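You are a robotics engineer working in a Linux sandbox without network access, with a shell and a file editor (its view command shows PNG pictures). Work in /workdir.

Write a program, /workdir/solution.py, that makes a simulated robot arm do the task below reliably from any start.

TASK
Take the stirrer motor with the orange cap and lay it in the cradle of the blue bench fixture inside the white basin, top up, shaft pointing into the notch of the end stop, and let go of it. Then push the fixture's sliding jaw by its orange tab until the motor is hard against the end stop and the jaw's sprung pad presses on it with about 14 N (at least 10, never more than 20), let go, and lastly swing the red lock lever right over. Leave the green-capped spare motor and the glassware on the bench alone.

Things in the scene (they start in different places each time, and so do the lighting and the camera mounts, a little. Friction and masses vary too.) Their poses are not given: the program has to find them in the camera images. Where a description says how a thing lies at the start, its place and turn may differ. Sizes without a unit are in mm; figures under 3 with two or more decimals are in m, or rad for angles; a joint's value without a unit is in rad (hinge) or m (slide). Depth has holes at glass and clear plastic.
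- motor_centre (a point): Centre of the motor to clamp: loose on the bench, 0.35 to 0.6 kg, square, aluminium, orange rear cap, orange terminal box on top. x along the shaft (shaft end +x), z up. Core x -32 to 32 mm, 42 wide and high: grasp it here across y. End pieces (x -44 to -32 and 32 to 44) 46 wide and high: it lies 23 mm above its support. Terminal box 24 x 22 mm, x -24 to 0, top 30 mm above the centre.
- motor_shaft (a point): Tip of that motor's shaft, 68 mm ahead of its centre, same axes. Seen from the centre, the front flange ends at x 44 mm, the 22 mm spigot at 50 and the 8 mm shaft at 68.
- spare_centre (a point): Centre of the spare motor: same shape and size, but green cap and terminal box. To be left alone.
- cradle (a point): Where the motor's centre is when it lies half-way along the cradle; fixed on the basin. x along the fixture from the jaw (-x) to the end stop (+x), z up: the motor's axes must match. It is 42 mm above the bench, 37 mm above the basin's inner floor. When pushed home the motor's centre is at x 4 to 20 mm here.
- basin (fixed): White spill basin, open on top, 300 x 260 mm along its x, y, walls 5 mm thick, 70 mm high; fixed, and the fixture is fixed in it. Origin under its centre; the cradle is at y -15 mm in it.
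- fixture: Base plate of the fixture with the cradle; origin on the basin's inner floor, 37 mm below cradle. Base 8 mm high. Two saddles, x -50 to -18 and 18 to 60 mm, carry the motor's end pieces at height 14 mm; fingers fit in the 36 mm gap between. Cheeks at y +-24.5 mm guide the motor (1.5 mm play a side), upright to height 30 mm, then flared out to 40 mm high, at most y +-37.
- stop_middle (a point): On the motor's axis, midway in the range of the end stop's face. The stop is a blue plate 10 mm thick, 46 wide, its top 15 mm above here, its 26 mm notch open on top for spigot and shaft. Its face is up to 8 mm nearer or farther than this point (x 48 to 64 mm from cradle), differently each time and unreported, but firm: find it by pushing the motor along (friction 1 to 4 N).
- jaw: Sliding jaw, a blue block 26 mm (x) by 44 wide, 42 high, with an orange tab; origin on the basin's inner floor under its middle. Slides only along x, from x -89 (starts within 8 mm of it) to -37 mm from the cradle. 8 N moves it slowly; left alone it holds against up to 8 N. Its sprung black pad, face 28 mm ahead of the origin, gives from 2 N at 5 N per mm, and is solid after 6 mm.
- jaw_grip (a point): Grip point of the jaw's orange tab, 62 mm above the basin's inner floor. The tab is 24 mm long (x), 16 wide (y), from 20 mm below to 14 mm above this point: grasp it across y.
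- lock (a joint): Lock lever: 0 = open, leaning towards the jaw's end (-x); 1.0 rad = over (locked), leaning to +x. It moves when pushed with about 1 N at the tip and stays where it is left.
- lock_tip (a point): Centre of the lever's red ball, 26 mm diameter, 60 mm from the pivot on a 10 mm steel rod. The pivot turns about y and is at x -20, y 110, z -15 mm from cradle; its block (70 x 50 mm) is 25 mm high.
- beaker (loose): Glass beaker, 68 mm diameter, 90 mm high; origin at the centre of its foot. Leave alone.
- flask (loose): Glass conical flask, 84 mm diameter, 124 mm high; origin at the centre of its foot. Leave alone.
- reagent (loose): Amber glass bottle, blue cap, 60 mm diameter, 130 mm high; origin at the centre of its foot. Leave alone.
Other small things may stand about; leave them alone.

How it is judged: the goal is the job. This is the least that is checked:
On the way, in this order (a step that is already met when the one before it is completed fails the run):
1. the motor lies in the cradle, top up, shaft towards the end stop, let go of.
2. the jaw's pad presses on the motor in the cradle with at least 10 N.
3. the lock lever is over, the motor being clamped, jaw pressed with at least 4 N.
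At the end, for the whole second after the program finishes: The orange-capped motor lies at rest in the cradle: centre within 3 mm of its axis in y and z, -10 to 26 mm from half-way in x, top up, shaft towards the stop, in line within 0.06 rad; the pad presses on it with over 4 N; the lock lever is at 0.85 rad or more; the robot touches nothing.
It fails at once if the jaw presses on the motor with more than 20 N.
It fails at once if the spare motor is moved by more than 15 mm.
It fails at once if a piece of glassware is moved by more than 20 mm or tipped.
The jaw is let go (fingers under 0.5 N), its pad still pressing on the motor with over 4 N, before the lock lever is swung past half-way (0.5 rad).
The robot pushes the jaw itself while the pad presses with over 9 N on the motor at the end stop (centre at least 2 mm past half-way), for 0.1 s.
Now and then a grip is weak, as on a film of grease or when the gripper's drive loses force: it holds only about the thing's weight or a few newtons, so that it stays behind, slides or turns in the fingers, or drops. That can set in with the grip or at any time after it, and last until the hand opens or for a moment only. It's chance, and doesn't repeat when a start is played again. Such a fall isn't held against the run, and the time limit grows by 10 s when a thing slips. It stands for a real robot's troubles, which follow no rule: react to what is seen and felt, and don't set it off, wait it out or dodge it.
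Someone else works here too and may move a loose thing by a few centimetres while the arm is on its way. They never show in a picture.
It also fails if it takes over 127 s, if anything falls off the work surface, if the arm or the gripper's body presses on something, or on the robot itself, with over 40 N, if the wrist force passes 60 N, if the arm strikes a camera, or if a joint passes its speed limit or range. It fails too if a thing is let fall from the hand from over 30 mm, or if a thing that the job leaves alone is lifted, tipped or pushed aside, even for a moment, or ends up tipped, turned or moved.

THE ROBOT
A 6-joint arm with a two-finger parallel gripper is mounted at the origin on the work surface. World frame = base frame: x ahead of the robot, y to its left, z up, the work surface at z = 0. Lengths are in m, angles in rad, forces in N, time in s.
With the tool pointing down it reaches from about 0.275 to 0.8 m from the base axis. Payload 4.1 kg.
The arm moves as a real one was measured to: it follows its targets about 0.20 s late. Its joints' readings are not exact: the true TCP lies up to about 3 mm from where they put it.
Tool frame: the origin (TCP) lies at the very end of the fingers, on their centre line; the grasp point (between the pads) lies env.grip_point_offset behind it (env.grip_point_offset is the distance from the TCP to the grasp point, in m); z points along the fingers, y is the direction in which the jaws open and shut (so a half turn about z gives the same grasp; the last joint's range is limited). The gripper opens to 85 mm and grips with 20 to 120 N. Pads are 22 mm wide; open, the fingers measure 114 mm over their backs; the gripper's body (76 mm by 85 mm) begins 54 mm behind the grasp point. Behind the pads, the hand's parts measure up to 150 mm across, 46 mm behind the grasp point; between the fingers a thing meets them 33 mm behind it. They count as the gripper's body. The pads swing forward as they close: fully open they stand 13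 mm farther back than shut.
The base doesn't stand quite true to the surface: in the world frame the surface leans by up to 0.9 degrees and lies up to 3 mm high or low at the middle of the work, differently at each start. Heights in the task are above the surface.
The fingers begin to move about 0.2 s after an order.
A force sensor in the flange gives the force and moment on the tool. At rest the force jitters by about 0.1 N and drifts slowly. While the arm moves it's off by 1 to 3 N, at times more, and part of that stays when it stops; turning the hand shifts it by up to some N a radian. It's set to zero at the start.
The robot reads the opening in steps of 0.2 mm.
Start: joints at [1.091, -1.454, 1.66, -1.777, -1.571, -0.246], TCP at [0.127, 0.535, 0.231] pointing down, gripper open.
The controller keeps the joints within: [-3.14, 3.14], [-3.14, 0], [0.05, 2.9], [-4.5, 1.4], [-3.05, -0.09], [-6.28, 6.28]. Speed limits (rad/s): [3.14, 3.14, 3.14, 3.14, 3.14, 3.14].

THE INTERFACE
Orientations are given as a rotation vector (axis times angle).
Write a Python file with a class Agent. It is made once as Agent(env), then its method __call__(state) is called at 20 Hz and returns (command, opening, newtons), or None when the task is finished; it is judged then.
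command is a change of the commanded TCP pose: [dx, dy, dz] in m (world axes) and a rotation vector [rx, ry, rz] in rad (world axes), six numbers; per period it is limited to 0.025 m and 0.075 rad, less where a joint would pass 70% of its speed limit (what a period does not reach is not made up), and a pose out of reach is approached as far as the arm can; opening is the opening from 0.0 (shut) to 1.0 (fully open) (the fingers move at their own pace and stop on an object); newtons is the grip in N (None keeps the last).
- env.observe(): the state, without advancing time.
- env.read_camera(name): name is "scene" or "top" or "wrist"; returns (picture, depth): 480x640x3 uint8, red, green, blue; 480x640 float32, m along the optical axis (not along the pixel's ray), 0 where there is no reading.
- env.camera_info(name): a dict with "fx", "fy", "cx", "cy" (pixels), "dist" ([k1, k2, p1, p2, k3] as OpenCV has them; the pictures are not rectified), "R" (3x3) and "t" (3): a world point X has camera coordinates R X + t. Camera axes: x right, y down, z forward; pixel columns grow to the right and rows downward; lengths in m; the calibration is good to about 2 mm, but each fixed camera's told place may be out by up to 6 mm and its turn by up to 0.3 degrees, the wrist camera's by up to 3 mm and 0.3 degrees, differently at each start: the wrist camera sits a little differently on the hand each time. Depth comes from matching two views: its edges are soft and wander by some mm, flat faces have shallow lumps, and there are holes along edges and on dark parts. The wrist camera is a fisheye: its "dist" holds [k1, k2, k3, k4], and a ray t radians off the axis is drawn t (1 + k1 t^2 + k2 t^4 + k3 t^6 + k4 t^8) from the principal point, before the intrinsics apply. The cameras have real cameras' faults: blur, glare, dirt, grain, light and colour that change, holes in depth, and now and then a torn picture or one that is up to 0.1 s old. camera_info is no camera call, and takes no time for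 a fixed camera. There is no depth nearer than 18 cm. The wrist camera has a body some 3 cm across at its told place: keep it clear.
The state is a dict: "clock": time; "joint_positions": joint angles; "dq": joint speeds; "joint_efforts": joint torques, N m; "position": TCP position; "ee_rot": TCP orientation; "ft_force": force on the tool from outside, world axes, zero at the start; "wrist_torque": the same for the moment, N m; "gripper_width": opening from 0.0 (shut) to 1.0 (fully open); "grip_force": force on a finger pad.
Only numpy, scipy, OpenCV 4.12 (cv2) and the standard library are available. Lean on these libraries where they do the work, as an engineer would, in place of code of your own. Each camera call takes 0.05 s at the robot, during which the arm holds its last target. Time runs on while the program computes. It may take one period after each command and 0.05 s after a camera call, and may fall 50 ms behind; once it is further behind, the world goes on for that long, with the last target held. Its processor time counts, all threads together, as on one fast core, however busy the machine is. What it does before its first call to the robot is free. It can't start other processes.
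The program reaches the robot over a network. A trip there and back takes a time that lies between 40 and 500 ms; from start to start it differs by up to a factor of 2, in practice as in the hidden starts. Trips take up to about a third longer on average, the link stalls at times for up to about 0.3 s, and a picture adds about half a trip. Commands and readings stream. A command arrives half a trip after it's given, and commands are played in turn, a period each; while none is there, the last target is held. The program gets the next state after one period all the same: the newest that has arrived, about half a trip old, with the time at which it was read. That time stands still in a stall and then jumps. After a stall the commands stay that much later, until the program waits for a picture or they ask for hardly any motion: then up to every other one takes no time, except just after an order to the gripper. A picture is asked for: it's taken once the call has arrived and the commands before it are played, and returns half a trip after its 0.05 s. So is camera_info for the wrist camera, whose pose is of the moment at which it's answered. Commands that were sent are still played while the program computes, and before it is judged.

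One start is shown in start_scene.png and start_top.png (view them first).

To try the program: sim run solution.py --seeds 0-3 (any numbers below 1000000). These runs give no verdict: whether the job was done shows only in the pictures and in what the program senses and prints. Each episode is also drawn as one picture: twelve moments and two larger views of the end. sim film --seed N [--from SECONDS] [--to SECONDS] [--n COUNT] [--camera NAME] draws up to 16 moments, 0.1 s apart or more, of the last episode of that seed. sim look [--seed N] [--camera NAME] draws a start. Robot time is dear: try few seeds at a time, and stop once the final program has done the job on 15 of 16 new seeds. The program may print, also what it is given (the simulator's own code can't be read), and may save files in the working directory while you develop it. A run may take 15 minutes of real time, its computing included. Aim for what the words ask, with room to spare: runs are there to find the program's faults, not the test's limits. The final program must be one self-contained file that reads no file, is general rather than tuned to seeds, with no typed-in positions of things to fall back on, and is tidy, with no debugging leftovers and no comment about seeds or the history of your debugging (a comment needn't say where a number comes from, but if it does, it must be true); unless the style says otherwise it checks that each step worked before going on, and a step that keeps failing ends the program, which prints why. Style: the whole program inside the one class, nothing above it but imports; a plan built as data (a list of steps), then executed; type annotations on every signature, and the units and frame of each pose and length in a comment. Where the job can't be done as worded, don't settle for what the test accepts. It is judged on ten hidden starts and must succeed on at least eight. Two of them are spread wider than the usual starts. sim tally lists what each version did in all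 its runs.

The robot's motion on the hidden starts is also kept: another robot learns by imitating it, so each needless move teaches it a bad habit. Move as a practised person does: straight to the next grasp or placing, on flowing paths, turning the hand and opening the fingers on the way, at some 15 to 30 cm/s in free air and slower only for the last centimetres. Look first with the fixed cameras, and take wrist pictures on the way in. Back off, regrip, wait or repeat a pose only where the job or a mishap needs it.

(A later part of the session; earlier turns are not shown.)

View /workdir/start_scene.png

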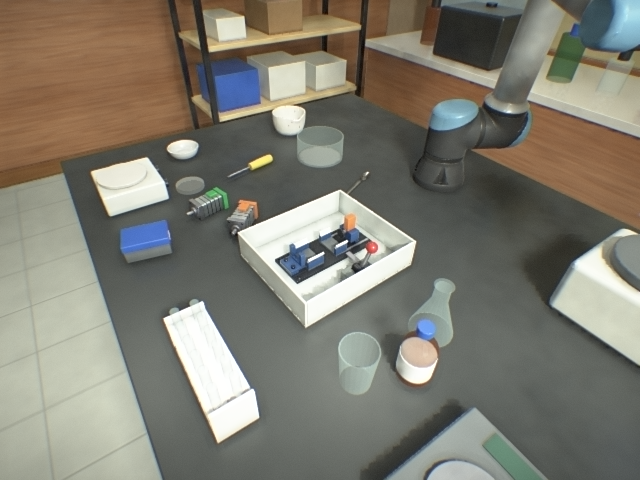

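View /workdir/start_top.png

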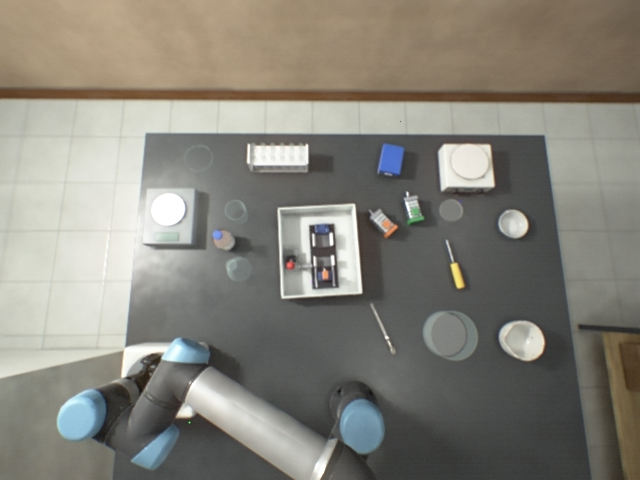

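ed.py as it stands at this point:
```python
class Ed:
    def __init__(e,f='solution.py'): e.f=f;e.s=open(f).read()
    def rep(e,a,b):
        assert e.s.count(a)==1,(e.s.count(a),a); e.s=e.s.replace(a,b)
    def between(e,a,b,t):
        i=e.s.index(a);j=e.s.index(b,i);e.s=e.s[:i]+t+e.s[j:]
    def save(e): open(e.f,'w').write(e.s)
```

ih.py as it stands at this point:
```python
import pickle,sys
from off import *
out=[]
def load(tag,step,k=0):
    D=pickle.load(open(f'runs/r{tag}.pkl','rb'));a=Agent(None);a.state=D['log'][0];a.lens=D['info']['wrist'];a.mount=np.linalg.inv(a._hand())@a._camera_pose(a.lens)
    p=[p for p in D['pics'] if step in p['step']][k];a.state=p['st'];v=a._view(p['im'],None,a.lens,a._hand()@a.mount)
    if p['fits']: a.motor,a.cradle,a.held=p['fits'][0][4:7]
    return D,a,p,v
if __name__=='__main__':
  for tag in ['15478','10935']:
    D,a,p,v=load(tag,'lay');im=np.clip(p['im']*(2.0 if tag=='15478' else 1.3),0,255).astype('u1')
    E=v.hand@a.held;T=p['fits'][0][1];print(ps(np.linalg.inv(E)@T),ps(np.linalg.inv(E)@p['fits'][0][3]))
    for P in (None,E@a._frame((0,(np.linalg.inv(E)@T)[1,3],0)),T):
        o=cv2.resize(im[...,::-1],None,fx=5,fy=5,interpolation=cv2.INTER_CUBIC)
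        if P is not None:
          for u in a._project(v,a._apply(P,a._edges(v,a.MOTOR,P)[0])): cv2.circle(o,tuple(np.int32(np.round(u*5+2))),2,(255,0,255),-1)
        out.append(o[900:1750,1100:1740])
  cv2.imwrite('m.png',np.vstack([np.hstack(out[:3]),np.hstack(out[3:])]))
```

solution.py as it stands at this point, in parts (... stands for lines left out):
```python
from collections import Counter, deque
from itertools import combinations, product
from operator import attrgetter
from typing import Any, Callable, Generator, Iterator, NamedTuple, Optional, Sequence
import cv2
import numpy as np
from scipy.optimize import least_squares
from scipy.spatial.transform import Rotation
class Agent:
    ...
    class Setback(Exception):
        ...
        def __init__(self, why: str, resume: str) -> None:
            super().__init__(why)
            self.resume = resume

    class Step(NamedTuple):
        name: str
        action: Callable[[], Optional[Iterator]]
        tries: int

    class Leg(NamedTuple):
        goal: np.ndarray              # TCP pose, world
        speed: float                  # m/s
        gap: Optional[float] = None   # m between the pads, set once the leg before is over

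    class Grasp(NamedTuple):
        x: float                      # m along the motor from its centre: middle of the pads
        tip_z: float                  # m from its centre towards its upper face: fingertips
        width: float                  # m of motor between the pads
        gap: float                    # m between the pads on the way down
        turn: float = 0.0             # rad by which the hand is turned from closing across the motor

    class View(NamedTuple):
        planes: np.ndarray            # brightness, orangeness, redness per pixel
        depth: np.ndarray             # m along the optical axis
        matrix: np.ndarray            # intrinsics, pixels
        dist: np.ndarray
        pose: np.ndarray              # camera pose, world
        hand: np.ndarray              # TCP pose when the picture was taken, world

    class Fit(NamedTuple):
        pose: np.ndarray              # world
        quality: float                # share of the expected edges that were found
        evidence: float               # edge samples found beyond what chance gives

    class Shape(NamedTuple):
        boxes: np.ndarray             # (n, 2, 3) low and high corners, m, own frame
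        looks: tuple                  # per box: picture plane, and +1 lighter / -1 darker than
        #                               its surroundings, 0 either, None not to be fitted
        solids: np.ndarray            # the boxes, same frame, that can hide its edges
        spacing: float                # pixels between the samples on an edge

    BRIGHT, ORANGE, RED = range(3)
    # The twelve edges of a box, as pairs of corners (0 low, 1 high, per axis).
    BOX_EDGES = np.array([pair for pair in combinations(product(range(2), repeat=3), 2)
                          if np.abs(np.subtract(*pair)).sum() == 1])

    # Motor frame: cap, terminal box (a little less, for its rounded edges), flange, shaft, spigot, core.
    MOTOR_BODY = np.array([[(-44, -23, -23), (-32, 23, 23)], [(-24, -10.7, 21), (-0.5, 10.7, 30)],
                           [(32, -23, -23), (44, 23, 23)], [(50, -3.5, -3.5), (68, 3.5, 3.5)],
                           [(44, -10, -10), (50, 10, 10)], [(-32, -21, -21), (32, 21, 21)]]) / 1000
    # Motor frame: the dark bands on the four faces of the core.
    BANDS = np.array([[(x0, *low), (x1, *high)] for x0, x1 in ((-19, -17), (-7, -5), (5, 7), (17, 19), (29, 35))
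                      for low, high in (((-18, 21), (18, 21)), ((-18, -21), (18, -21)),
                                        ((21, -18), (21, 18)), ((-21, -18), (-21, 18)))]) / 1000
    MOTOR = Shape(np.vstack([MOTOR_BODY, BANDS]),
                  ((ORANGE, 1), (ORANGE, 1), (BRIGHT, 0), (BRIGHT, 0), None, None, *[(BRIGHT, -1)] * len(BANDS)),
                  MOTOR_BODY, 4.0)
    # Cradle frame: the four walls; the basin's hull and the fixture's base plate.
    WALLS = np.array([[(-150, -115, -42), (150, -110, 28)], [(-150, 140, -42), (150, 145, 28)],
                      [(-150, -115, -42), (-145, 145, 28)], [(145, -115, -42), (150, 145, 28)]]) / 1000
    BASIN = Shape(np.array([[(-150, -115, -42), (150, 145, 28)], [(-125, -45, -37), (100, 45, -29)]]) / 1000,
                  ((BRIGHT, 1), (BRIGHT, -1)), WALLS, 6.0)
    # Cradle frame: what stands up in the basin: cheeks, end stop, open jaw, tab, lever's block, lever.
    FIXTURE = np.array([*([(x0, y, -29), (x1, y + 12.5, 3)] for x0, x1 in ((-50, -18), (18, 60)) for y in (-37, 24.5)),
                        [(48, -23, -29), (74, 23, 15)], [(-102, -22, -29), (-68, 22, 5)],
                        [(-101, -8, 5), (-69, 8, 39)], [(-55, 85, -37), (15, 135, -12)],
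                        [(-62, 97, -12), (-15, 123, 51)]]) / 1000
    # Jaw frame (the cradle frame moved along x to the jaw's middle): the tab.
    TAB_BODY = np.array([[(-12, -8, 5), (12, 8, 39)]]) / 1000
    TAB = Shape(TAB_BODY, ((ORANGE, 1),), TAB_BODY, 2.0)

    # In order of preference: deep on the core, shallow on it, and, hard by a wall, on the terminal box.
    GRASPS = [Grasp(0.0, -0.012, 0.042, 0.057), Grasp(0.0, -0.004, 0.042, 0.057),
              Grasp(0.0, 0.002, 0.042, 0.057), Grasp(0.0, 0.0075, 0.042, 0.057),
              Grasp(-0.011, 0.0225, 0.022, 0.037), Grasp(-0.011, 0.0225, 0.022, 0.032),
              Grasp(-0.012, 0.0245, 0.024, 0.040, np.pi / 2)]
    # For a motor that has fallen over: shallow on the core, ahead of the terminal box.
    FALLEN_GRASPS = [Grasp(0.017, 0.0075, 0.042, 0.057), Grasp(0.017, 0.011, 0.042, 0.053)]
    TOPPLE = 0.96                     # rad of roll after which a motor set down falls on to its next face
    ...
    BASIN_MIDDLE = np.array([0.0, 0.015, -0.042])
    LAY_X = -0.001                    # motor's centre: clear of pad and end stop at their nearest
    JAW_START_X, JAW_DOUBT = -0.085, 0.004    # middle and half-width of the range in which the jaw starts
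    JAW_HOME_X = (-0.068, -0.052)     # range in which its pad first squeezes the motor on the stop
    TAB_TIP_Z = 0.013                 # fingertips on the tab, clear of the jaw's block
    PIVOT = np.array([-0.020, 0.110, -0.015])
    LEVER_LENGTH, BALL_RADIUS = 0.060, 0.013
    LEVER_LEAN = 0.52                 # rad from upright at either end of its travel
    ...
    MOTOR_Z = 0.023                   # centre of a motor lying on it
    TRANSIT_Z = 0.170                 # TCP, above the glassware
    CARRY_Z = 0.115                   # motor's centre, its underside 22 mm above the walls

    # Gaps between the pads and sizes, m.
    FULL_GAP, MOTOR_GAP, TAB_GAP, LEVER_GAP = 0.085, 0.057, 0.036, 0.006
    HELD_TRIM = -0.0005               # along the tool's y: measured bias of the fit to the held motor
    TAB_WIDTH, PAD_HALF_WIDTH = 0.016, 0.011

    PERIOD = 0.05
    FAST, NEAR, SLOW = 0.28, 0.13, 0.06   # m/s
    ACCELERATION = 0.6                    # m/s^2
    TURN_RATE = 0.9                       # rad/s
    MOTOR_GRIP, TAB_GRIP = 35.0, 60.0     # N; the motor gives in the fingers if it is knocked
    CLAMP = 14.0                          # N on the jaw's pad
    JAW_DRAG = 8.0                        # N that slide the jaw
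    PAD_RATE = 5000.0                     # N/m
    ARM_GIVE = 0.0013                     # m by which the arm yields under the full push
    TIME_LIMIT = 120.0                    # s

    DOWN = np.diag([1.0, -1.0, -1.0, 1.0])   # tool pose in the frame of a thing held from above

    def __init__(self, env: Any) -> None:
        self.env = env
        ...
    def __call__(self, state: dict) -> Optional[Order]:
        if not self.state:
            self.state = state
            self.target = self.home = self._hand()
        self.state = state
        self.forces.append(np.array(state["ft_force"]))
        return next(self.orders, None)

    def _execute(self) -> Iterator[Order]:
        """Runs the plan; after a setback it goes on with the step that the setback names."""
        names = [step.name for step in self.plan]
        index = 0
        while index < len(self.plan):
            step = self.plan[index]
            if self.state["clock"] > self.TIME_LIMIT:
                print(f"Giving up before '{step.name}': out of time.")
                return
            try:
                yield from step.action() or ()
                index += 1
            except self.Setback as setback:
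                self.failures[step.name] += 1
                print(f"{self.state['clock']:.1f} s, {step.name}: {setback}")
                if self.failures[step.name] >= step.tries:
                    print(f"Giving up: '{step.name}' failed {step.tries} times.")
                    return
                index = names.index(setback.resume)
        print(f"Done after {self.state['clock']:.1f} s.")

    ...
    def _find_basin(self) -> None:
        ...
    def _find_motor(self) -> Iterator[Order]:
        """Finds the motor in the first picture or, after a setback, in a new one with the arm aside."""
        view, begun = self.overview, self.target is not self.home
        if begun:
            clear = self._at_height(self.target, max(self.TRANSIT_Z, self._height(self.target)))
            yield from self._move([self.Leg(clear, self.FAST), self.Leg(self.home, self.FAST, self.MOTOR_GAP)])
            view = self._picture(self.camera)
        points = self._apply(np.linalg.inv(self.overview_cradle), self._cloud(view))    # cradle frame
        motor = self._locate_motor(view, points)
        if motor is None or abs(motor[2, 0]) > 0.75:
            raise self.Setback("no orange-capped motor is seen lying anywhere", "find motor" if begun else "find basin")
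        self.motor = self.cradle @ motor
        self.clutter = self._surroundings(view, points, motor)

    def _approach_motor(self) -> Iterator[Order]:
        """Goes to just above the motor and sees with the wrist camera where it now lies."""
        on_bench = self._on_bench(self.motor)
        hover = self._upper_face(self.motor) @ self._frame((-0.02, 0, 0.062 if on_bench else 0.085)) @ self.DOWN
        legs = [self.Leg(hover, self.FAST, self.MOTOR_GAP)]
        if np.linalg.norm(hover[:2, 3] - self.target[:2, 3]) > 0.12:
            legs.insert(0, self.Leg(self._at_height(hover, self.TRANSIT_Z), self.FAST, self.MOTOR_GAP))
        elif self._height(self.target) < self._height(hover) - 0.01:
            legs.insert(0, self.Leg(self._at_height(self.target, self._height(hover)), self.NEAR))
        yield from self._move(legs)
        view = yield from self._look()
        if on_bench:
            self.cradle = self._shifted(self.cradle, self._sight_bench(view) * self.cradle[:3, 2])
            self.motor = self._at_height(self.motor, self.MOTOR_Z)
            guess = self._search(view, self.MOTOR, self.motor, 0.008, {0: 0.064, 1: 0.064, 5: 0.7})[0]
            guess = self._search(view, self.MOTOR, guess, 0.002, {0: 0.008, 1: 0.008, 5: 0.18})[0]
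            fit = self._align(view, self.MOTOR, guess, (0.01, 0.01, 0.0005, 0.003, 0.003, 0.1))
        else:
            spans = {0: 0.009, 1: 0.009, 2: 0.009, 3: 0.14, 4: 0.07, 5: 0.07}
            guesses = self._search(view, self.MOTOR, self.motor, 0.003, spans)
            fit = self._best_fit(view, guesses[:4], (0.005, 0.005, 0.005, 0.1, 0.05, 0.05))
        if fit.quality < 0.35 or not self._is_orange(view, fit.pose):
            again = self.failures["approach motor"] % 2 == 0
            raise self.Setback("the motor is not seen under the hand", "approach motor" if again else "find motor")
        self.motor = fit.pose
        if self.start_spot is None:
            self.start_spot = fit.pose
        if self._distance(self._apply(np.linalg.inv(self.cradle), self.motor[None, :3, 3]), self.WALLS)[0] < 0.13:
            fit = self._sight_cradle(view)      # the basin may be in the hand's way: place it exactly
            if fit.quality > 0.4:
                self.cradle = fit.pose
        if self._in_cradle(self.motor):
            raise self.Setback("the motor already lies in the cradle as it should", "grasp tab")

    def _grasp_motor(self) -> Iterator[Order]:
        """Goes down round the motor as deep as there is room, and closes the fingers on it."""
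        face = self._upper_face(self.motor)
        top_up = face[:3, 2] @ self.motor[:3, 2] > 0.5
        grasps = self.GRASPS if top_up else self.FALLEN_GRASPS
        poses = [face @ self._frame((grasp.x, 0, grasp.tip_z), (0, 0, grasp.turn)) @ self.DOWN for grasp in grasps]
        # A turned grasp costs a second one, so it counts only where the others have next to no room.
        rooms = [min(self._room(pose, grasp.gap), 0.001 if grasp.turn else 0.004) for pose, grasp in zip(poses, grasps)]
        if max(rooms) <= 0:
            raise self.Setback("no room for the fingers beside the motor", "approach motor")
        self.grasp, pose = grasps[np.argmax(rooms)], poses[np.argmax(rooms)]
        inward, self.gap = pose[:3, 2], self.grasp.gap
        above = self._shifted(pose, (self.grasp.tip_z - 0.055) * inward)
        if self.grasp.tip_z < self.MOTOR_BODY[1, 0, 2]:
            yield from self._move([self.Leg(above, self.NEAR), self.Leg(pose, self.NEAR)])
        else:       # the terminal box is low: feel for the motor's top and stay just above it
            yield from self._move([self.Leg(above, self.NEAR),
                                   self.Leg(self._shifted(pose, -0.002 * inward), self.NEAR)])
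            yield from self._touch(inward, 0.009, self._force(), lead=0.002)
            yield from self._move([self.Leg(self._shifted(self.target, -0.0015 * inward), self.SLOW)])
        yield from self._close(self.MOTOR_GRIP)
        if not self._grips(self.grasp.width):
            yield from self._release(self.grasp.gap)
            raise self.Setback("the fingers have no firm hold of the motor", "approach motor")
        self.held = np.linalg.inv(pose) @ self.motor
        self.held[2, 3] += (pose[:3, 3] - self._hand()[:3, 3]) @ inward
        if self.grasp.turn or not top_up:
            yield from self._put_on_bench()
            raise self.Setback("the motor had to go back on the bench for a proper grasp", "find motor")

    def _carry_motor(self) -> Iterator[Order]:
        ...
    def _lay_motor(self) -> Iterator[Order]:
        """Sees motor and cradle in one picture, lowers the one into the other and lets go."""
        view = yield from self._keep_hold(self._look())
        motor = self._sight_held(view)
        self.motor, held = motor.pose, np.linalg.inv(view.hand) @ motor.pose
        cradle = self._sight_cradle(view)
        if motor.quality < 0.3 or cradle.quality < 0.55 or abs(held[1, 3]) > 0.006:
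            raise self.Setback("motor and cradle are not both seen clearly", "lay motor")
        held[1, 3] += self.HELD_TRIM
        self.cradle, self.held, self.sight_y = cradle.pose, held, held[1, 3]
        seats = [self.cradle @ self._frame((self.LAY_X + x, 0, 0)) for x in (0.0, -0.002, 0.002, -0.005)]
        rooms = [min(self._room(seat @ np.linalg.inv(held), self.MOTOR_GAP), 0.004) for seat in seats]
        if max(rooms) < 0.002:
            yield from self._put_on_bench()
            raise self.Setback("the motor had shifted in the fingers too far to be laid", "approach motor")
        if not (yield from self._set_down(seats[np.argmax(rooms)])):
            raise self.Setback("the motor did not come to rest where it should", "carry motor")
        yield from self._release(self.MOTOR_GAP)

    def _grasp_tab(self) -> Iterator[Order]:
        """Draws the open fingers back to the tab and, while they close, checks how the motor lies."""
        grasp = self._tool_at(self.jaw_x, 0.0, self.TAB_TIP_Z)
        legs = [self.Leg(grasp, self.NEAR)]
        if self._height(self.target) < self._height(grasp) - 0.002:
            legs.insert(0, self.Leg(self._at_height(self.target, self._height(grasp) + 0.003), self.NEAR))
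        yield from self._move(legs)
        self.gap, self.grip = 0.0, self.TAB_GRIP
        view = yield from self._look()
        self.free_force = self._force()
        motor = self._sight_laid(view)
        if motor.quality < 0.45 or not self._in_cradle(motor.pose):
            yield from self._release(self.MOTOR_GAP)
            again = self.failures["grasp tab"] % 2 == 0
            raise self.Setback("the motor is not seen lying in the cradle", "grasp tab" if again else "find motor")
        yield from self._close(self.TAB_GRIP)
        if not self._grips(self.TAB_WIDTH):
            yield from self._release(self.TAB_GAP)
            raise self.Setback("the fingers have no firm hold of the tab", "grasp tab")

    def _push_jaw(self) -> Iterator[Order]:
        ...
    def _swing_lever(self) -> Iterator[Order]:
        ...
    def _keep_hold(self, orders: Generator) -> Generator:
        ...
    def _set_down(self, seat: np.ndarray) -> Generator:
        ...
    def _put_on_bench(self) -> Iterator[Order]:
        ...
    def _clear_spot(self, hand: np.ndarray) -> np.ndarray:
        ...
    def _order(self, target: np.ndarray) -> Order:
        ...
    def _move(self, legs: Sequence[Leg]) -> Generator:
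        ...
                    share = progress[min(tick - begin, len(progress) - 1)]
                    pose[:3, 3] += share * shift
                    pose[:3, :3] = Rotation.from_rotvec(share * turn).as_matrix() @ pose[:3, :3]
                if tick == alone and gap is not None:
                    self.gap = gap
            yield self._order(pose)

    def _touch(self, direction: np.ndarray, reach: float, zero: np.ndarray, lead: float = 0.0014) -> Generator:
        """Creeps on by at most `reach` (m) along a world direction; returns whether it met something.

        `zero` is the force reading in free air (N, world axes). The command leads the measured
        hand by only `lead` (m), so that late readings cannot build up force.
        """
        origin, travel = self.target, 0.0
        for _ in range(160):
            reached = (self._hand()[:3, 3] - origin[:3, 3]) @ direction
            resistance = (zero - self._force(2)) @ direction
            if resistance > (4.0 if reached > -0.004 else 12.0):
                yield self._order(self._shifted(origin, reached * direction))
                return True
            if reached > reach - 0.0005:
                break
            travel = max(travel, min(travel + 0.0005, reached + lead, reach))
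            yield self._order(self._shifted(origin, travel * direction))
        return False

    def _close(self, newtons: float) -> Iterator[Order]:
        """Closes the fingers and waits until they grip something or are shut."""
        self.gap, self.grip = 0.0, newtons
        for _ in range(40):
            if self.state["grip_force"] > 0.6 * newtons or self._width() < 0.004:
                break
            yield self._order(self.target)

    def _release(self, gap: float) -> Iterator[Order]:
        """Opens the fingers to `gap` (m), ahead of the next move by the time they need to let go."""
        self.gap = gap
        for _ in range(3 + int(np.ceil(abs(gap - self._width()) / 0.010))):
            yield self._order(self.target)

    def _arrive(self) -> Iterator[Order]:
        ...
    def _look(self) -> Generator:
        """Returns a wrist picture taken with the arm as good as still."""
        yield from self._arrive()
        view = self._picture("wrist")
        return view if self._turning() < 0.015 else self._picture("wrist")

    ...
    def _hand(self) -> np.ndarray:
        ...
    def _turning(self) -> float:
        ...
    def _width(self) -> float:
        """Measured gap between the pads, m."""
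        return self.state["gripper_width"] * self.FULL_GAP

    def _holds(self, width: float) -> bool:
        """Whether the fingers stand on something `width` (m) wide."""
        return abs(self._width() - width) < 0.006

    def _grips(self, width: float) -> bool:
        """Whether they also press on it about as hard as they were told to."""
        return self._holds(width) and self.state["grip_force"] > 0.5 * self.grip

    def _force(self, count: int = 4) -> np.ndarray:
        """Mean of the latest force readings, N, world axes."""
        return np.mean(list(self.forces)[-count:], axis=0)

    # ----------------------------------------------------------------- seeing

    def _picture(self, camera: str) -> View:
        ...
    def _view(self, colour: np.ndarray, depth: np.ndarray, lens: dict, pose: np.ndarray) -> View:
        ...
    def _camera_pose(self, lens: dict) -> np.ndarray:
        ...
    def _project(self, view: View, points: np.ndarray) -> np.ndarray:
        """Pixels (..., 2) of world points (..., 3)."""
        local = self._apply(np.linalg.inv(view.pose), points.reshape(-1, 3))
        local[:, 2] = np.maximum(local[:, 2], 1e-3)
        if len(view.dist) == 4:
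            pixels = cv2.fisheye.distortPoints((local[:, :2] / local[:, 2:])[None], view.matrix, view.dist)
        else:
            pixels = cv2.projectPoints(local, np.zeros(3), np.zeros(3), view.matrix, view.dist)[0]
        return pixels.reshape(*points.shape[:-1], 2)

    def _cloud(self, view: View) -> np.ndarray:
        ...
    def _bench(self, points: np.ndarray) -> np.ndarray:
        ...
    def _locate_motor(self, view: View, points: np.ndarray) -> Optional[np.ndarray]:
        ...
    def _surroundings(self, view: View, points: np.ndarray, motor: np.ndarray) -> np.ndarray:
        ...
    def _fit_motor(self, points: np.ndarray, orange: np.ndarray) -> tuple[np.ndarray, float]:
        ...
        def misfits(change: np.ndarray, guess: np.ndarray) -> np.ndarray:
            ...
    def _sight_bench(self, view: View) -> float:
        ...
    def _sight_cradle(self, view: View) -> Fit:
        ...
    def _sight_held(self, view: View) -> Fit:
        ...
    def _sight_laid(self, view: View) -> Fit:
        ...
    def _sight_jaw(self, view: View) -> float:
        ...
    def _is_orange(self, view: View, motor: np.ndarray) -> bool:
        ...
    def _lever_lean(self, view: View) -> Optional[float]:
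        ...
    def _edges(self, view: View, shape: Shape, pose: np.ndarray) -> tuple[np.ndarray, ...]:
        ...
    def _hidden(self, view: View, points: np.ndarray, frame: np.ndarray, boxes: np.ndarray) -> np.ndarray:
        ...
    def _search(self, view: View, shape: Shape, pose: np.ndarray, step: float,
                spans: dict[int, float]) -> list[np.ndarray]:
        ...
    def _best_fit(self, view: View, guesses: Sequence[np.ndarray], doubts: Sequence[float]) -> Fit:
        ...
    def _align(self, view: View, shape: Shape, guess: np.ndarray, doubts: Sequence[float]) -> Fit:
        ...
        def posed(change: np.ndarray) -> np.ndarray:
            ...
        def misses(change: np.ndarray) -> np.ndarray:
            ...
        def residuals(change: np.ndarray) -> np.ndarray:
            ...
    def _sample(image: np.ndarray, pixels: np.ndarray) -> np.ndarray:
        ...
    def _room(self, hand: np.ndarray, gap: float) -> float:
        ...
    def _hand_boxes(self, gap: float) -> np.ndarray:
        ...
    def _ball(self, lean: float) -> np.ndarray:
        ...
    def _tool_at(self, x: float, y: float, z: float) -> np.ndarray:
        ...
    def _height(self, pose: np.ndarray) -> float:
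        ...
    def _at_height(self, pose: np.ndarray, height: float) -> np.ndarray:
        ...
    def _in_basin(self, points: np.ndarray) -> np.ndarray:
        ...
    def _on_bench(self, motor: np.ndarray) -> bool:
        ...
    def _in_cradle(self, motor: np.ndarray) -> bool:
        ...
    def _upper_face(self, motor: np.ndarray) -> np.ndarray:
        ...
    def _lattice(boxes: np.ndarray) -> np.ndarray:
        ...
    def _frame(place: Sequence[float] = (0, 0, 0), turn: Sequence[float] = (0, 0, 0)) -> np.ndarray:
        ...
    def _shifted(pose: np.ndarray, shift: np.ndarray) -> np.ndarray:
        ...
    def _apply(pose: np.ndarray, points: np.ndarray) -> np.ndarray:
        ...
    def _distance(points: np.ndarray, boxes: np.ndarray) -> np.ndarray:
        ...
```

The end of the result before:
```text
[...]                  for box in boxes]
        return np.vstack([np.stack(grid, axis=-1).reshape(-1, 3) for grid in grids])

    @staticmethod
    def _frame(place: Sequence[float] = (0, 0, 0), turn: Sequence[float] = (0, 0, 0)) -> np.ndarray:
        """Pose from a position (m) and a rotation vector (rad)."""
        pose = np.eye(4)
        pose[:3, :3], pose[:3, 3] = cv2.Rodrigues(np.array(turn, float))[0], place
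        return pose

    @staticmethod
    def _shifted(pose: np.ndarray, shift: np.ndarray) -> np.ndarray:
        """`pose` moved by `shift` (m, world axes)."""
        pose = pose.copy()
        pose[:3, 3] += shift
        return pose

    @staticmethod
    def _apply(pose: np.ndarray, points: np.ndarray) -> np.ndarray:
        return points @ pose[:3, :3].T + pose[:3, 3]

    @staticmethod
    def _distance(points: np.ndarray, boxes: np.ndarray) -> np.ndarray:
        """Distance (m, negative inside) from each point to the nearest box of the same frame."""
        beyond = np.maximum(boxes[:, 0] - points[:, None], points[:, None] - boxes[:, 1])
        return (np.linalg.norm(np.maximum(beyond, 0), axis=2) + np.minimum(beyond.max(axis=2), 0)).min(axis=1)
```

```bash
cd /workdir; python3 - <<'E'
from ed import Ed
e=Ed()
e.rep("""        if not self.state:
            self.state = state
            self.target = self.home = self._hand()
        self.state = state
        self.forces""","""        self.state = state
        self.forces""")
e.rep("""        names = [step.name for step in self.plan]
""","""        self.target = self.home = self._hand()
        names = [step.name for step in self.plan]
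""")
e.rep("self._move([self.Leg(clear, self.FAST), self.Leg(self.home, self.FAST, self.MOTOR_GAP)])","self._move([self.Leg(clear, self.FAST), *self._transit(clear, self.home)])")
e.rep("            legs.insert(0, self.Leg(self._at_height(hover, self.TRANSIT_Z), self.FAST, self.MOTOR_GAP))","            legs[:0] = self._transit(self.target, self._at_height(hover, self.TRANSIT_Z))")
e.rep("    def _touch(",'''    def _transit(self, start: np.ndarray, goal: np.ndarray) -> list[Leg]:
        """Legs between two TCP poses (world): straight, but bowed outwards if that runs too near the base."""
        line = (goal - start)[:3, 3]
        share = np.clip(-(start[:2, 3] @ line[:2]) / (line[:2] @ line[:2] + 1e-9), 0, 1)
        nearest = self._shifted(start, share * line)
        radius = np.linalg.norm(nearest[:2, 3])
        poses = [goal]
        if 0 < share < 1 and radius < self.INNER_REACH:
            turn = Rotation.from_matrix(goal[:3, :3] @ start[:3, :3].T).as_rotvec()
            nearest[:3, :3] = Rotation.from_rotvec(share * turn).as_matrix() @ start[:3, :3]
            nearest[:2, 3] *= (self.INNER_REACH + 0.03) / radius
            poses.insert(0, nearest)
        return [self.Leg(pose, self.FAST, self.MOTOR_GAP) for pose in poses]

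    def _touch(''')
e.rep("    PERIOD = 0.05\n","    INNER_REACH = 0.29                    # m from the base axis that the TCP keeps to\n    PERIOD = 0.05                         # s\n")
e.rep("# m by which the arm yields under the full push","# m by which the arm yields, roughly, under the full push")
e.rep('''        return view if self._turning() < 0.015 else self._picture("wrist")
''','''        if self._turning() > 0.015:
            view = self._picture("wrist")
        if self.state["grip_force"] < 1 and np.linalg.norm((view.hand - self.target)[:3, 3]) > 0.003:
            self.target = view.hand         # the controller fell short of a command and does not make it up
        return view
''')
e.between("    def _close(","    def _release(",'''    def _close(self, newtons: float, width: float) -> Generator:
        """Closes the fingers; returns whether they got a firm grip on something `width` (m) wide."""
        self.gap, self.grip = 0.0, newtons
        touching: set = set()       # times of the readings with the fingers at that width
        for _ in range(40):
            if self.state["grip_force"] > 0.6 * newtons:
                return self._holds(width)
            if self._holds(width):
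                touching.add(self.state["clock"])
            if len(touching) > 7 or self._width() < 0.004:
                break
            yield self._order(self.target)
        return False

''')
e.rep("""        yield from self._close(self.MOTOR_GRIP)
        if not self._grips(self.grasp.width):""","""        if not (yield from self._close(self.MOTOR_GRIP, self.grasp.width)):""")
e.rep("""        yield from self._close(self.TAB_GRIP)
        if not self._grips(self.TAB_WIDTH):""","""        if not (yield from self._close(self.TAB_GRIP, self.TAB_WIDTH)):""")
e.between("    def _grips(","    def _force(","")
e.rep("""        yield from self._release(self.MOTOR_GAP)
        raise self.Setback("the motor slipped out""","""        if (yield from self._close(self.MOTOR_GRIP, self.BOX_GRASP.width)):
            self.grasp, self.held[2, 3] = self.BOX_GRASP, self.BOX_GRASP.tip_z
            raise self.Setback("the motor slid down and hangs by its terminal box", "carry motor")
        yield from self._release(self.MOTOR_GAP)
        raise self.Setback("the motor slipped out""")
e.rep("    GRASPS = [Grasp(0.0, -0.012","    BOX_GRASP = Grasp(-0.011, 0.0225, 0.022, 0.037)\n    GRASPS = [Grasp(0.0, -0.012")
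e.rep("""              Grasp(-0.011, 0.0225, 0.022, 0.037), Grasp(-0.011, 0.0225, 0.022, 0.032),
              Grasp(-0.012""","""              BOX_GRASP, BOX_GRASP._replace(gap=0.032), Grasp(-0.012""")
e.rep("        local = self._apply(np.linalg.inv(view.pose), points.reshape(-1, 3))\n","        if points.size == 0:\n            return points[..., :2]\n        local = self._apply(np.linalg.inv(view.pose), points.reshape(-1, 3))\n")
e.save()
E
sed -n '255,560p' solution.py; awk 'length>120' solution.py
```

```bash
cd /workdir; cat > fin.py <<'E'
from ih import *
import sys
for tag in sys.argv[1].split(','):
    D,a,p,v=load(tag,'swing',-1);L=D['log'];a.cradle=L[-1]['cradle'];a.motor=a.cradle@a._frame((.012,0,0));a.cradle=a._sight_cradle(v).pose;I=np.linalg.inv(a.cradle)
    m=a._align(v,a.MOTOR,a._search(v,a.MOTOR,a.cradle,.001,{0:.024,1:.002})[0],(.005,.003,1e-5,1e-4,1e-4,.02));a.motor=m.pose
    j=a._align(v,a.TAB,a._search(v,a.TAB,a.cradle@a._frame(((I@m.pose)[0,3]-.071,0,0)),.001,{0:.005})[0],(.005,.002,1e-5,1e-4,1e-4,1e-4))
    print(tag,ps(I@m.pose)[[0,1,5]],f'q {m.quality:.2f} squeeze {((I@j.pose)[0,3]-(I@m.pose)[0,3]+.072)*1e3:.1f} lean {a._lever_lean(v):.2f}')
E
python3 fin.py 7836,10826,9603,13886,10041,14297,11761,13603,8472
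```

```text
        self.clutter = self._surroundings(view, points, motor)

    def _approach_motor(self) -> Iterator[Order]:
        """Goes to just above the motor and sees with the wrist camera where it now lies."""
        on_bench = self._on_bench(self.motor)
        hover = self._upper_face(self.motor) @ self._frame((-0.02, 0, 0.062 if on_bench else 0.085)) @ self.DOWN
        legs = [self.Leg(hover, self.FAST, self.MOTOR_GAP)]
        if np.linalg.norm(hover[:2, 3] - self.target[:2, 3]) > 0.12:
            legs[:0] = self._transit(self.target, self._at_height(hover, self.TRANSIT_Z))
        elif self._height(self.target) < self._height(hover) - 0.01:
            legs.insert(0, self.Leg(self._at_height(self.target, self._height(hover)), self.NEAR))
        yield from self._move(legs)
        view = yield from self._look()
        if on_bench:
            self.cradle = self._shifted(self.cradle, self._sight_bench(view) * self.cradle[:3, 2])
            self.motor = self._at_height(self.motor, self.MOTOR_Z)
            guess = self._search(view, self.MOTOR, self.motor, 0.008, {0: 0.064, 1: 0.064, 5: 0.7})[0]
            guess = self._search(view, self.MOTOR, guess, 0.002, {0: 0.008, 1: 0.008, 5: 0.18})[0]
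            fit = self._align(view, self.MOTOR, guess, (0.01, 0.01, 0.0005, 0.003, 0.003, 0.1))
        else:
            spans = {0: 0.009, 1: 0.009, 2: 0.009, 3: 0.14, 4: 0.07, 5: 0.07}
            guesses = self._search(view, self.MOTOR, self.motor, 0.003, spans)
            fit = self._best_fit(view, guesses[:4], (0.005, 0.005, 0.005, 0.1, 0.05, 0.05))
        if fit.quality < 0.35 or not self._is_orange(view, fit.pose):
            again = self.failures["approach motor"] % 2 == 0
            raise self.Setback("the motor is not seen under the hand", "approach motor" if again else "find motor")
        self.motor = fit.pose
        if self.start_spot is None:
            self.start_spot = fit.pose
        if self._distance(self._apply(np.linalg.inv(self.cradle), self.motor[None, :3, 3]), self.WALLS)[0] < 0.13:
            fit = self._sight_cradle(view)      # the basin may be in the hand's way: place it exactly
            if fit.quality > 0.4:
                self.cradle = fit.pose
        if self._in_cradle(self.motor):
            raise self.Setback("the motor already lies in the cradle as it should", "grasp tab")

    def _grasp_motor(self) -> Iterator[Order]:
        """Goes down round the motor as deep as there is room, and closes the fingers on it."""
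        face = self._upper_face(self.motor)
        top_up = face[:3, 2] @ self.motor[:3, 2] > 0.5
        grasps = self.GRASPS if top_up else self.FALLEN_GRASPS
        poses = [face @ self._frame((grasp.x, 0, grasp.tip_z), (0, 0, grasp.turn)) @ self.DOWN for grasp in grasps]
        # A turned grasp costs a second one, so it counts only where the others have next to no room.
        rooms = [min(self._room(pose, grasp.gap), 0.001 if grasp.turn else 0.004) for pose, grasp in zip(poses, grasps)]
        if max(rooms) <= 0:
            raise self.Setback("no room for the fingers beside the motor", "approach motor")
        self.grasp, pose = grasps[np.argmax(rooms)], poses[np.argmax(rooms)]
        inward, self.gap = pose[:3, 2], self.grasp.gap
        above = self._shifted(pose, (self.grasp.tip_z - 0.055) * inward)
        if self.grasp.tip_z < self.MOTOR_BODY[1, 0, 2]:
            yield from self._move([self.Leg(above, self.NEAR), self.Leg(pose, self.NEAR)])
        else:       # the terminal box is low: feel for the motor's top and stay just above it
            yield from self._move([self.Leg(above, self.NEAR),
                                   self.Leg(self._shifted(pose, -0.002 * inward), self.NEAR)])
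            yield from self._touch(inward, 0.009, self._force(), lead=0.002)
            yield from self._move([self.Leg(self._shifted(self.target, -0.0015 * inward), self.SLOW)])
        if not (yield from self._close(self.MOTOR_GRIP, self.grasp.width)):
            yield from self._release(self.grasp.gap)
            raise self.Setback("the fingers have no firm hold of the motor", "approach motor")
        self.held = np.linalg.inv(pose) @ self.motor
        self.held[2, 3] += (pose[:3, 3] - self._hand()[:3, 3]) @ inward
        if self.grasp.turn or not top_up:
            yield from self._put_on_bench()
            raise self.Setback("the motor had to go back on the bench for a proper grasp", "find motor")

    def _carry_motor(self) -> Iterator[Order]:
        """Lifts the motor over the wall to above the cradle."""
        to_hand = np.linalg.inv(self.held)
        lifted = self._at_height(self.target @ self.held, self.CARRY_Z)
        over = self._at_height(self.cradle @ self._frame((self.LAY_X, 0, 0)), self.CARRY_Z)
        yield from self._keep_hold(self._move([self.Leg(lifted @ to_hand, self.FAST),
                                               self.Leg(over @ to_hand, self.FAST)]))

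    def _lay_motor(self) -> Iterator[Order]:
        """Sees motor and cradle in one picture, lowers the one into the other and lets go."""
        view = yield from self._keep_hold(self._look())
        motor = self._sight_held(view)
        self.motor, held = motor.pose, np.linalg.inv(view.hand) @ motor.pose
        cradle = self._sight_cradle(view)
        if motor.quality < 0.3 or cradle.quality < 0.55 or abs(held[1, 3]) > 0.006:
            raise self.Setback("motor and cradle are not both seen clearly", "lay motor")
        held[1, 3] += self.HELD_TRIM
        self.cradle, self.held, self.sight_y = cradle.pose, held, held[1, 3]
        seats = [self.cradle @ self._frame((self.LAY_X + x, 0, 0)) for x in (0.0, -0.002, 0.002, -0.005)]
        rooms = [min(self._room(seat @ np.linalg.inv(held), self.MOTOR_GAP), 0.004) for seat in seats]
        if max(rooms) < 0.002:
            yield from self._put_on_bench()
            raise self.Setback("the motor had shifted in the fingers too far to be laid", "approach motor")
        if not (yield from self._set_down(seats[np.argmax(rooms)])):
            raise self.Setback("the motor did not come to rest where it should", "carry motor")
        yield from self._release(self.MOTOR_GAP)

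    def _grasp_tab(self) -> Iterator[Order]:
        """Draws the open fingers back to the tab and, while they close, checks how the motor lies."""
        grasp = self._tool_at(self.jaw_x, 0.0, self.TAB_TIP_Z)
        legs = [self.Leg(grasp, self.NEAR)]
        if self._height(self.target) < self._height(grasp) - 0.002:
            legs.insert(0, self.Leg(self._at_height(self.target, self._height(grasp) + 0.003), self.NEAR))
        yield from self._move(legs)
        self.gap, self.grip = 0.0, self.TAB_GRIP
        view = yield from self._look()
        self.free_force = self._force()
        motor = self._sight_laid(view)
        if motor.quality < 0.45 or not self._in_cradle(motor.pose):
            yield from self._release(self.MOTOR_GAP)
            again = self.failures["grasp tab"] % 2 == 0
            raise self.Setback("the motor is not seen lying in the cradle", "grasp tab" if again else "find motor")
        if not (yield from self._close(self.TAB_GRIP, self.TAB_WIDTH)):
            yield from self._release(self.TAB_GAP)
            raise self.Setback("the fingers have no firm hold of the tab", "grasp tab")

    def _push_jaw(self) -> Iterator[Order]:
        """Pushes the jaw until its pad presses with CLAMP, and lets go.

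        The pad's force is the push less the jaw's own drag. Readings are late, so wherever the end
        stop may be, the command leads the measured hand only by what the pad's spring has left to give.
        """
        origin, axes = self.target, self.cradle[:3, :3]
        free_run = self.JAW_HOME_X[0] - self.jaw_x - self.JAW_DOUBT      # m of travel before it can be home
        farthest = self.JAW_HOME_X[1] - self.jaw_x + self.JAW_DOUBT + 0.005
        offset = np.zeros(3)        # m from origin, cradle axes
        # N that the pad may already bear unfelt: its preload, or what the jaw has held since an earlier push.
        unfelt = self.JAW_DRAG if self.failures["push jaw"] else 2.0
        sliding, peak, settled = [], 0.0, 0
        while settled < 5:
            force = axes.T @ (self._force(2) - self.free_force)
            moved = axes[:, 0] @ (self._hand()[:3, 3] - origin[:3, 3])
            push, peak = -force[0], max(peak, -force[0])
            if 0.0015 < moved < 0.006:
                sliding.append(push)
            pad = push - np.clip(np.median(sliding or [self.JAW_DRAG]), self.JAW_DRAG - 1, self.JAW_DRAG + 1)
            slips = push < peak - 5 or (moved > 0.003 and push < 0.55 * self.JAW_DRAG)
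            if slips or moved > farthest or not self._holds(self.TAB_WIDTH):
                yield from self._release(self.TAB_GAP)
                self.jaw_x = self._sight_jaw((yield from self._look()))
                raise self.Setback("the fingers slip on the tab", "grasp tab")
            if pad > self.CLAMP - 1:
                settled += 1
            elif abs(force[1]) < 25 or pad > 6:
                safe = moved + self.ARM_GIVE + (self.CLAMP - 1 - max(pad, unfelt)) / self.PAD_RATE
                offset[0] += np.clip(max(safe - offset[0], 0.2 * (free_run - offset[0])), 0.00003, 0.0008)
            if pad < 6:     # give way to what the slide does not allow
                offset[1:] = np.clip(offset[1:] + 2.5e-6 * force[1:], -0.003, 0.003)
            yield self._order(self._shifted(origin, axes @ offset))
        yield from self._release(self.TAB_GAP)
        if moved < free_run - 0.002:
            self.jaw_x += moved
            raise self.Setback("the jaw is held up short of the end stop", "grasp tab")
        print(f"The jaw's pad pressed with about {pad:.1f} N.")

    def _swing_lever(self) -> Iterator[Order]:
        """Pushes the ball over with the side of the fingers until the lever meets its stop."""
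        start, end = self._ball(-self.LEVER_LEAN), self._ball(self.LEVER_LEAN)
        reach = self.BALL_RADIUS + self.PAD_HALF_WIDTH      # m from the TCP to the ball's centre
        tip_z = start[2] - 0.007
        behind = self._tool_at(start[0] - reach - 0.014, start[1], tip_z)
        over = self._tool_at(end[0] - reach, end[1], tip_z)
        clear = self._at_height(self.target, max(0.095, self._height(self.target)))
        yield from self._move([self.Leg(clear, self.NEAR), self.Leg(behind, self.FAST, self.LEVER_GAP),
                               self.Leg(over, self.SLOW)])
        yield from self._touch(self.cradle[:3, 0], 0.007, self.free_force, lead=0.0025)
        yield from self._move([self.Leg(self._shifted(self.target, self.cradle[:3, :3] @ (-0.03, 0, 0.05)),
                                        self.NEAR)])
        lean = self._lever_lean((yield from self._look()))
        if lean is None or lean < self.LEVER_LEAN - 0.08:
            raise self.Setback("the lever is not seen right over", "swing lever")

    # --------------------------------------------------------------- handling

    def _keep_hold(self, orders: Generator) -> Generator:
        """Passes `orders` on for as long as the motor is between the fingers."""
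        while self._holds(self.grasp.width):
            try:
                yield next(orders)
            except StopIteration as finish:
                return finish.value
        stayed = self._on_bench(self.motor) and np.linalg.norm(self._hand()[:2, 3] - self.motor[:2, 3]) < 0.05
        if (yield from self._close(self.MOTOR_GRIP, self.BOX_GRASP.width)):
            self.grasp, self.held[2, 3] = self.BOX_GRASP, self.BOX_GRASP.tip_z
            raise self.Setback("the motor slid down and hangs by its terminal box", "carry motor")
        yield from self._release(self.MOTOR_GAP)
        raise self.Setback("the motor slipped out of the fingers", "approach motor" if stayed else "find motor")

    def _set_down(self, seat: np.ndarray) -> Generator:
        """Lowers the held motor to the world pose `seat`; returns whether it was felt to touch down there."""
        goal, up, zero = seat @ np.linalg.inv(self.held), self.cradle[:3, 2], self._force()
        legs = [self.Leg(self._shifted(goal, 0.042 * up), self.NEAR),
                self.Leg(self._shifted(goal, 0.0015 * up), self.SLOW)]
        for order in self._keep_hold(self._move(legs)):
            yield order
            if (self._force(2) - zero) @ up > 12:
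                yield self._order(self._shifted(self.target, ((self._hand() - self.target)[:3, 3] @ up) * up))
                return False
        touched = yield from self._keep_hold(self._touch(-up, 0.010, zero))
        return touched and (self._hand() - goal)[:3, 3] @ up < 0.007

    def _put_on_bench(self) -> Iterator[Order]:
        """Takes the held motor to a clear place on the bench; a fallen one is tipped towards top up."""
        to_hand, motor = np.linalg.inv(self.held), self.target @ self.held
        relative = np.linalg.inv(self._upper_face(motor)) @ motor
        roll = np.arctan2(relative[2, 1], relative[2, 2])       # rad, a multiple of a quarter turn
        tip = np.sign(roll) * self.TOPPLE * (abs(roll) > 0.1)
        height = self.MOTOR_Z * (np.cos(tip) + abs(np.sin(tip)))
        resting = self._frame((0, 0, height - self.MOTOR_Z), (roll - tip, 0, 0))
        spot = self._clear_spot(resting @ to_hand)
        legs = [self.Leg(self._at_height(pose, self.CARRY_Z) @ to_hand, self.FAST)
                for pose in (motor, spot @ self._frame(turn=(roll, 0, 0)), spot @ resting)]
        self.motor = motor
        yield from self._keep_hold(self._move(legs))
        yield from self._arrive()
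        yield from self._set_down(spot @ resting)
        yield from self._release(self.grasp.width + 0.009)
        yield from self._move([self.Leg(self.target @ self._frame((0, 0, -0.05)), self.SLOW)])
        self.motor = spot

    def _clear_spot(self, hand: np.ndarray) -> np.ndarray:
        """World pose, near the motor's first place, with room for it and for the hand (pose relative to it)."""
        standing = np.vstack([self.structure, self.clutter[self.clutter[:, 2] > self.BASIN_MIDDLE[2]]])
        x, y, _ = (np.linalg.inv(self.cradle) @ self.start_spot)[:3, 3]
        spots, merits = [], []
        for dx, dy, yaw in product((0, -0.05, 0.05), (0, -0.05, 0.05, -0.1), (0, -0.6, 0.6)):
            spot = self._frame((x + dx, y + dy, self.BASIN_MIDDLE[2] + self.MOTOR_Z), (0, 0, yaw))
            space = np.linalg.norm(standing[:, :2] - spot[:2, 3], axis=1).min() - 0.07
            if space > 0 or not spots:
                spots.append(self.cradle @ spot)
                merits.append(min(space, self._room(spots[-1] @ hand, self.grasp.width + 0.009), 0.004))
                if merits[-1] >= 0.004:
                    break
        return spots[np.argmax(merits)]

    # ----------------------------------------------------------------- motion

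    def _order(self, target: np.ndarray) -> Order:
        """The command that takes the commanded TCP pose to `target` (world)."""
        turn = Rotation.from_matrix(target[:3, :3] @ self.target[:3, :3].T).as_rotvec()
        command = np.concatenate([target[:3, 3] - self.target[:3, 3], turn])
        self.target = target
        return command, self.gap / self.FULL_GAP, self.grip

    def _move(self, legs: Sequence[Leg]) -> Generator:
        """Follows straight legs, each speeding up while the one before slows down."""
        origin = pose = self.target
        strokes, end, ramp_before = [], 0, 0
        for leg in legs:
            shift = leg.goal[:3, 3] - pose[:3, 3]
            turn = Rotation.from_matrix(leg.goal[:3, :3] @ pose[:3, :3].T).as_rotvec()
            cruise = max(np.linalg.norm(shift) / leg.speed, np.linalg.norm(turn) / self.TURN_RATE, self.PERIOD)
            ramp = max(0.2, min(leg.speed / self.ACCELERATION, np.sqrt(cruise * leg.speed / self.ACCELERATION)))
            ramp = round(ramp / self.PERIOD)
            rates = np.convolve(np.ones(max(int(np.ceil(cruise / self.PERIOD)), ramp)), np.hanning(ramp + 2)[1:-1])
            begin = end - min(ramp, ramp_before)
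            strokes.append((begin, end, np.cumsum(rates) / rates.sum(), shift, turn, leg.gap))
            pose, end, ramp_before = leg.goal, begin + len(rates), ramp
        for tick in range(end):
            pose = origin.copy()
            for begin, alone, progress, shift, turn, gap in strokes:
                if tick >= begin:
                    share = progress[min(tick - begin, len(progress) - 1)]
                    pose[:3, 3] += share * shift
                    pose[:3, :3] = Rotation.from_rotvec(share * turn).as_matrix() @ pose[:3, :3]
                if tick == alone and gap is not None:
                    self.gap = gap
            yield self._order(pose)

    def _transit(self, start: np.ndarray, goal: np.ndarray) -> list[Leg]:
        """Legs between two TCP poses (world): straight, but bowed outwards if that runs too near the base."""
        line = (goal - start)[:3, 3]
        share = np.clip(-(start[:2, 3] @ line[:2]) / (line[:2] @ line[:2] + 1e-9), 0, 1)
        nearest = self._shifted(start, share * line)
        radius = np.linalg.norm(nearest[:2, 3])
        poses = [goal]
        if 0 < share < 1 and radius < self.INNER_REACH:
            turn = Rotation.from_matrix(goal[:3, :3] @ start[:3, :3].T).as_rotvec()
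            nearest[:3, :3] = Rotation.from_rotvec(share * turn).as_matrix() @ start[:3, :3]
            nearest[:2, 3] *= (self.INNER_REACH + 0.03) / radius
            poses.insert(0, nearest)
        return [self.Leg(pose, self.FAST, self.MOTOR_GAP) for pose in poses]

    def _touch(self, direction: np.ndarray, reach: float, zero: np.ndarray, lead: float = 0.0014) -> Generator:
        """Creeps on by at most `reach` (m) along a world direction; returns whether it met something.

        `zero` is the force reading in free air (N, world axes). The command leads the measured
        hand by only `lead` (m), so that late readings cannot build up force.
        """
        origin, travel = self.target, 0.0
        for _ in range(160):
            reached = (self._hand()[:3, 3] - origin[:3, 3]) @ direction
            resistance = (zero - self._force(2)) @ direction
            if resistance > (4.0 if reached > -0.004 else 12.0):
                yield self._order(self._shifted(origin, reached * direction))
                return True
            if reached > reach - 0.0005:
                break
            travel = max(travel, min(travel + 0.0005, reached + lead, reach))
            yield self._order(self._shifted(origin, travel * direction))
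        return False

    def _close(self, newtons: float, width: float) -> Generator:
        """Closes the fingers; returns whether they got a firm grip on something `width` (m) wide."""
        self.gap, self.grip = 0.0, newtons
        touching: set = set()       # times of the readings with the fingers at that width
        for _ in range(40):
            if self.state["grip_force"] > 0.6 * newtons:
                return self._holds(width)
            if self._holds(width):
                touching.add(self.state["clock"])
```

```text
7836 [11.76  0.03  0.09] q 0.63 squeeze 1.1 lean 0.50
10826 [19.9   1.63 -0.05] q 0.63 squeeze 1.2 lean 0.51
9603 [7.32 0.82 0.04] q 0.64 squeeze 1.1 lean 0.51
13886 [17.04  0.29  0.03] q 0.68 squeeze 1.3 lean 0.53
10041 [16.09 -0.19 -0.06] q 0.66 squeeze 0.9 lean 0.50
14297 [8.53 0.92 0.12] q 0.68 squeeze 1.2 lean 0.51
11761 [8.01 0.83 0.04] q 0.65 squeeze 1.4 lean 0.53
13603 [11.05  1.4   0.08] q 0.69 squeeze 1.2 lean 0.52
8472 [16.65  0.96  0.26] q 0.68 squeeze 0.8 lean 0.50
```

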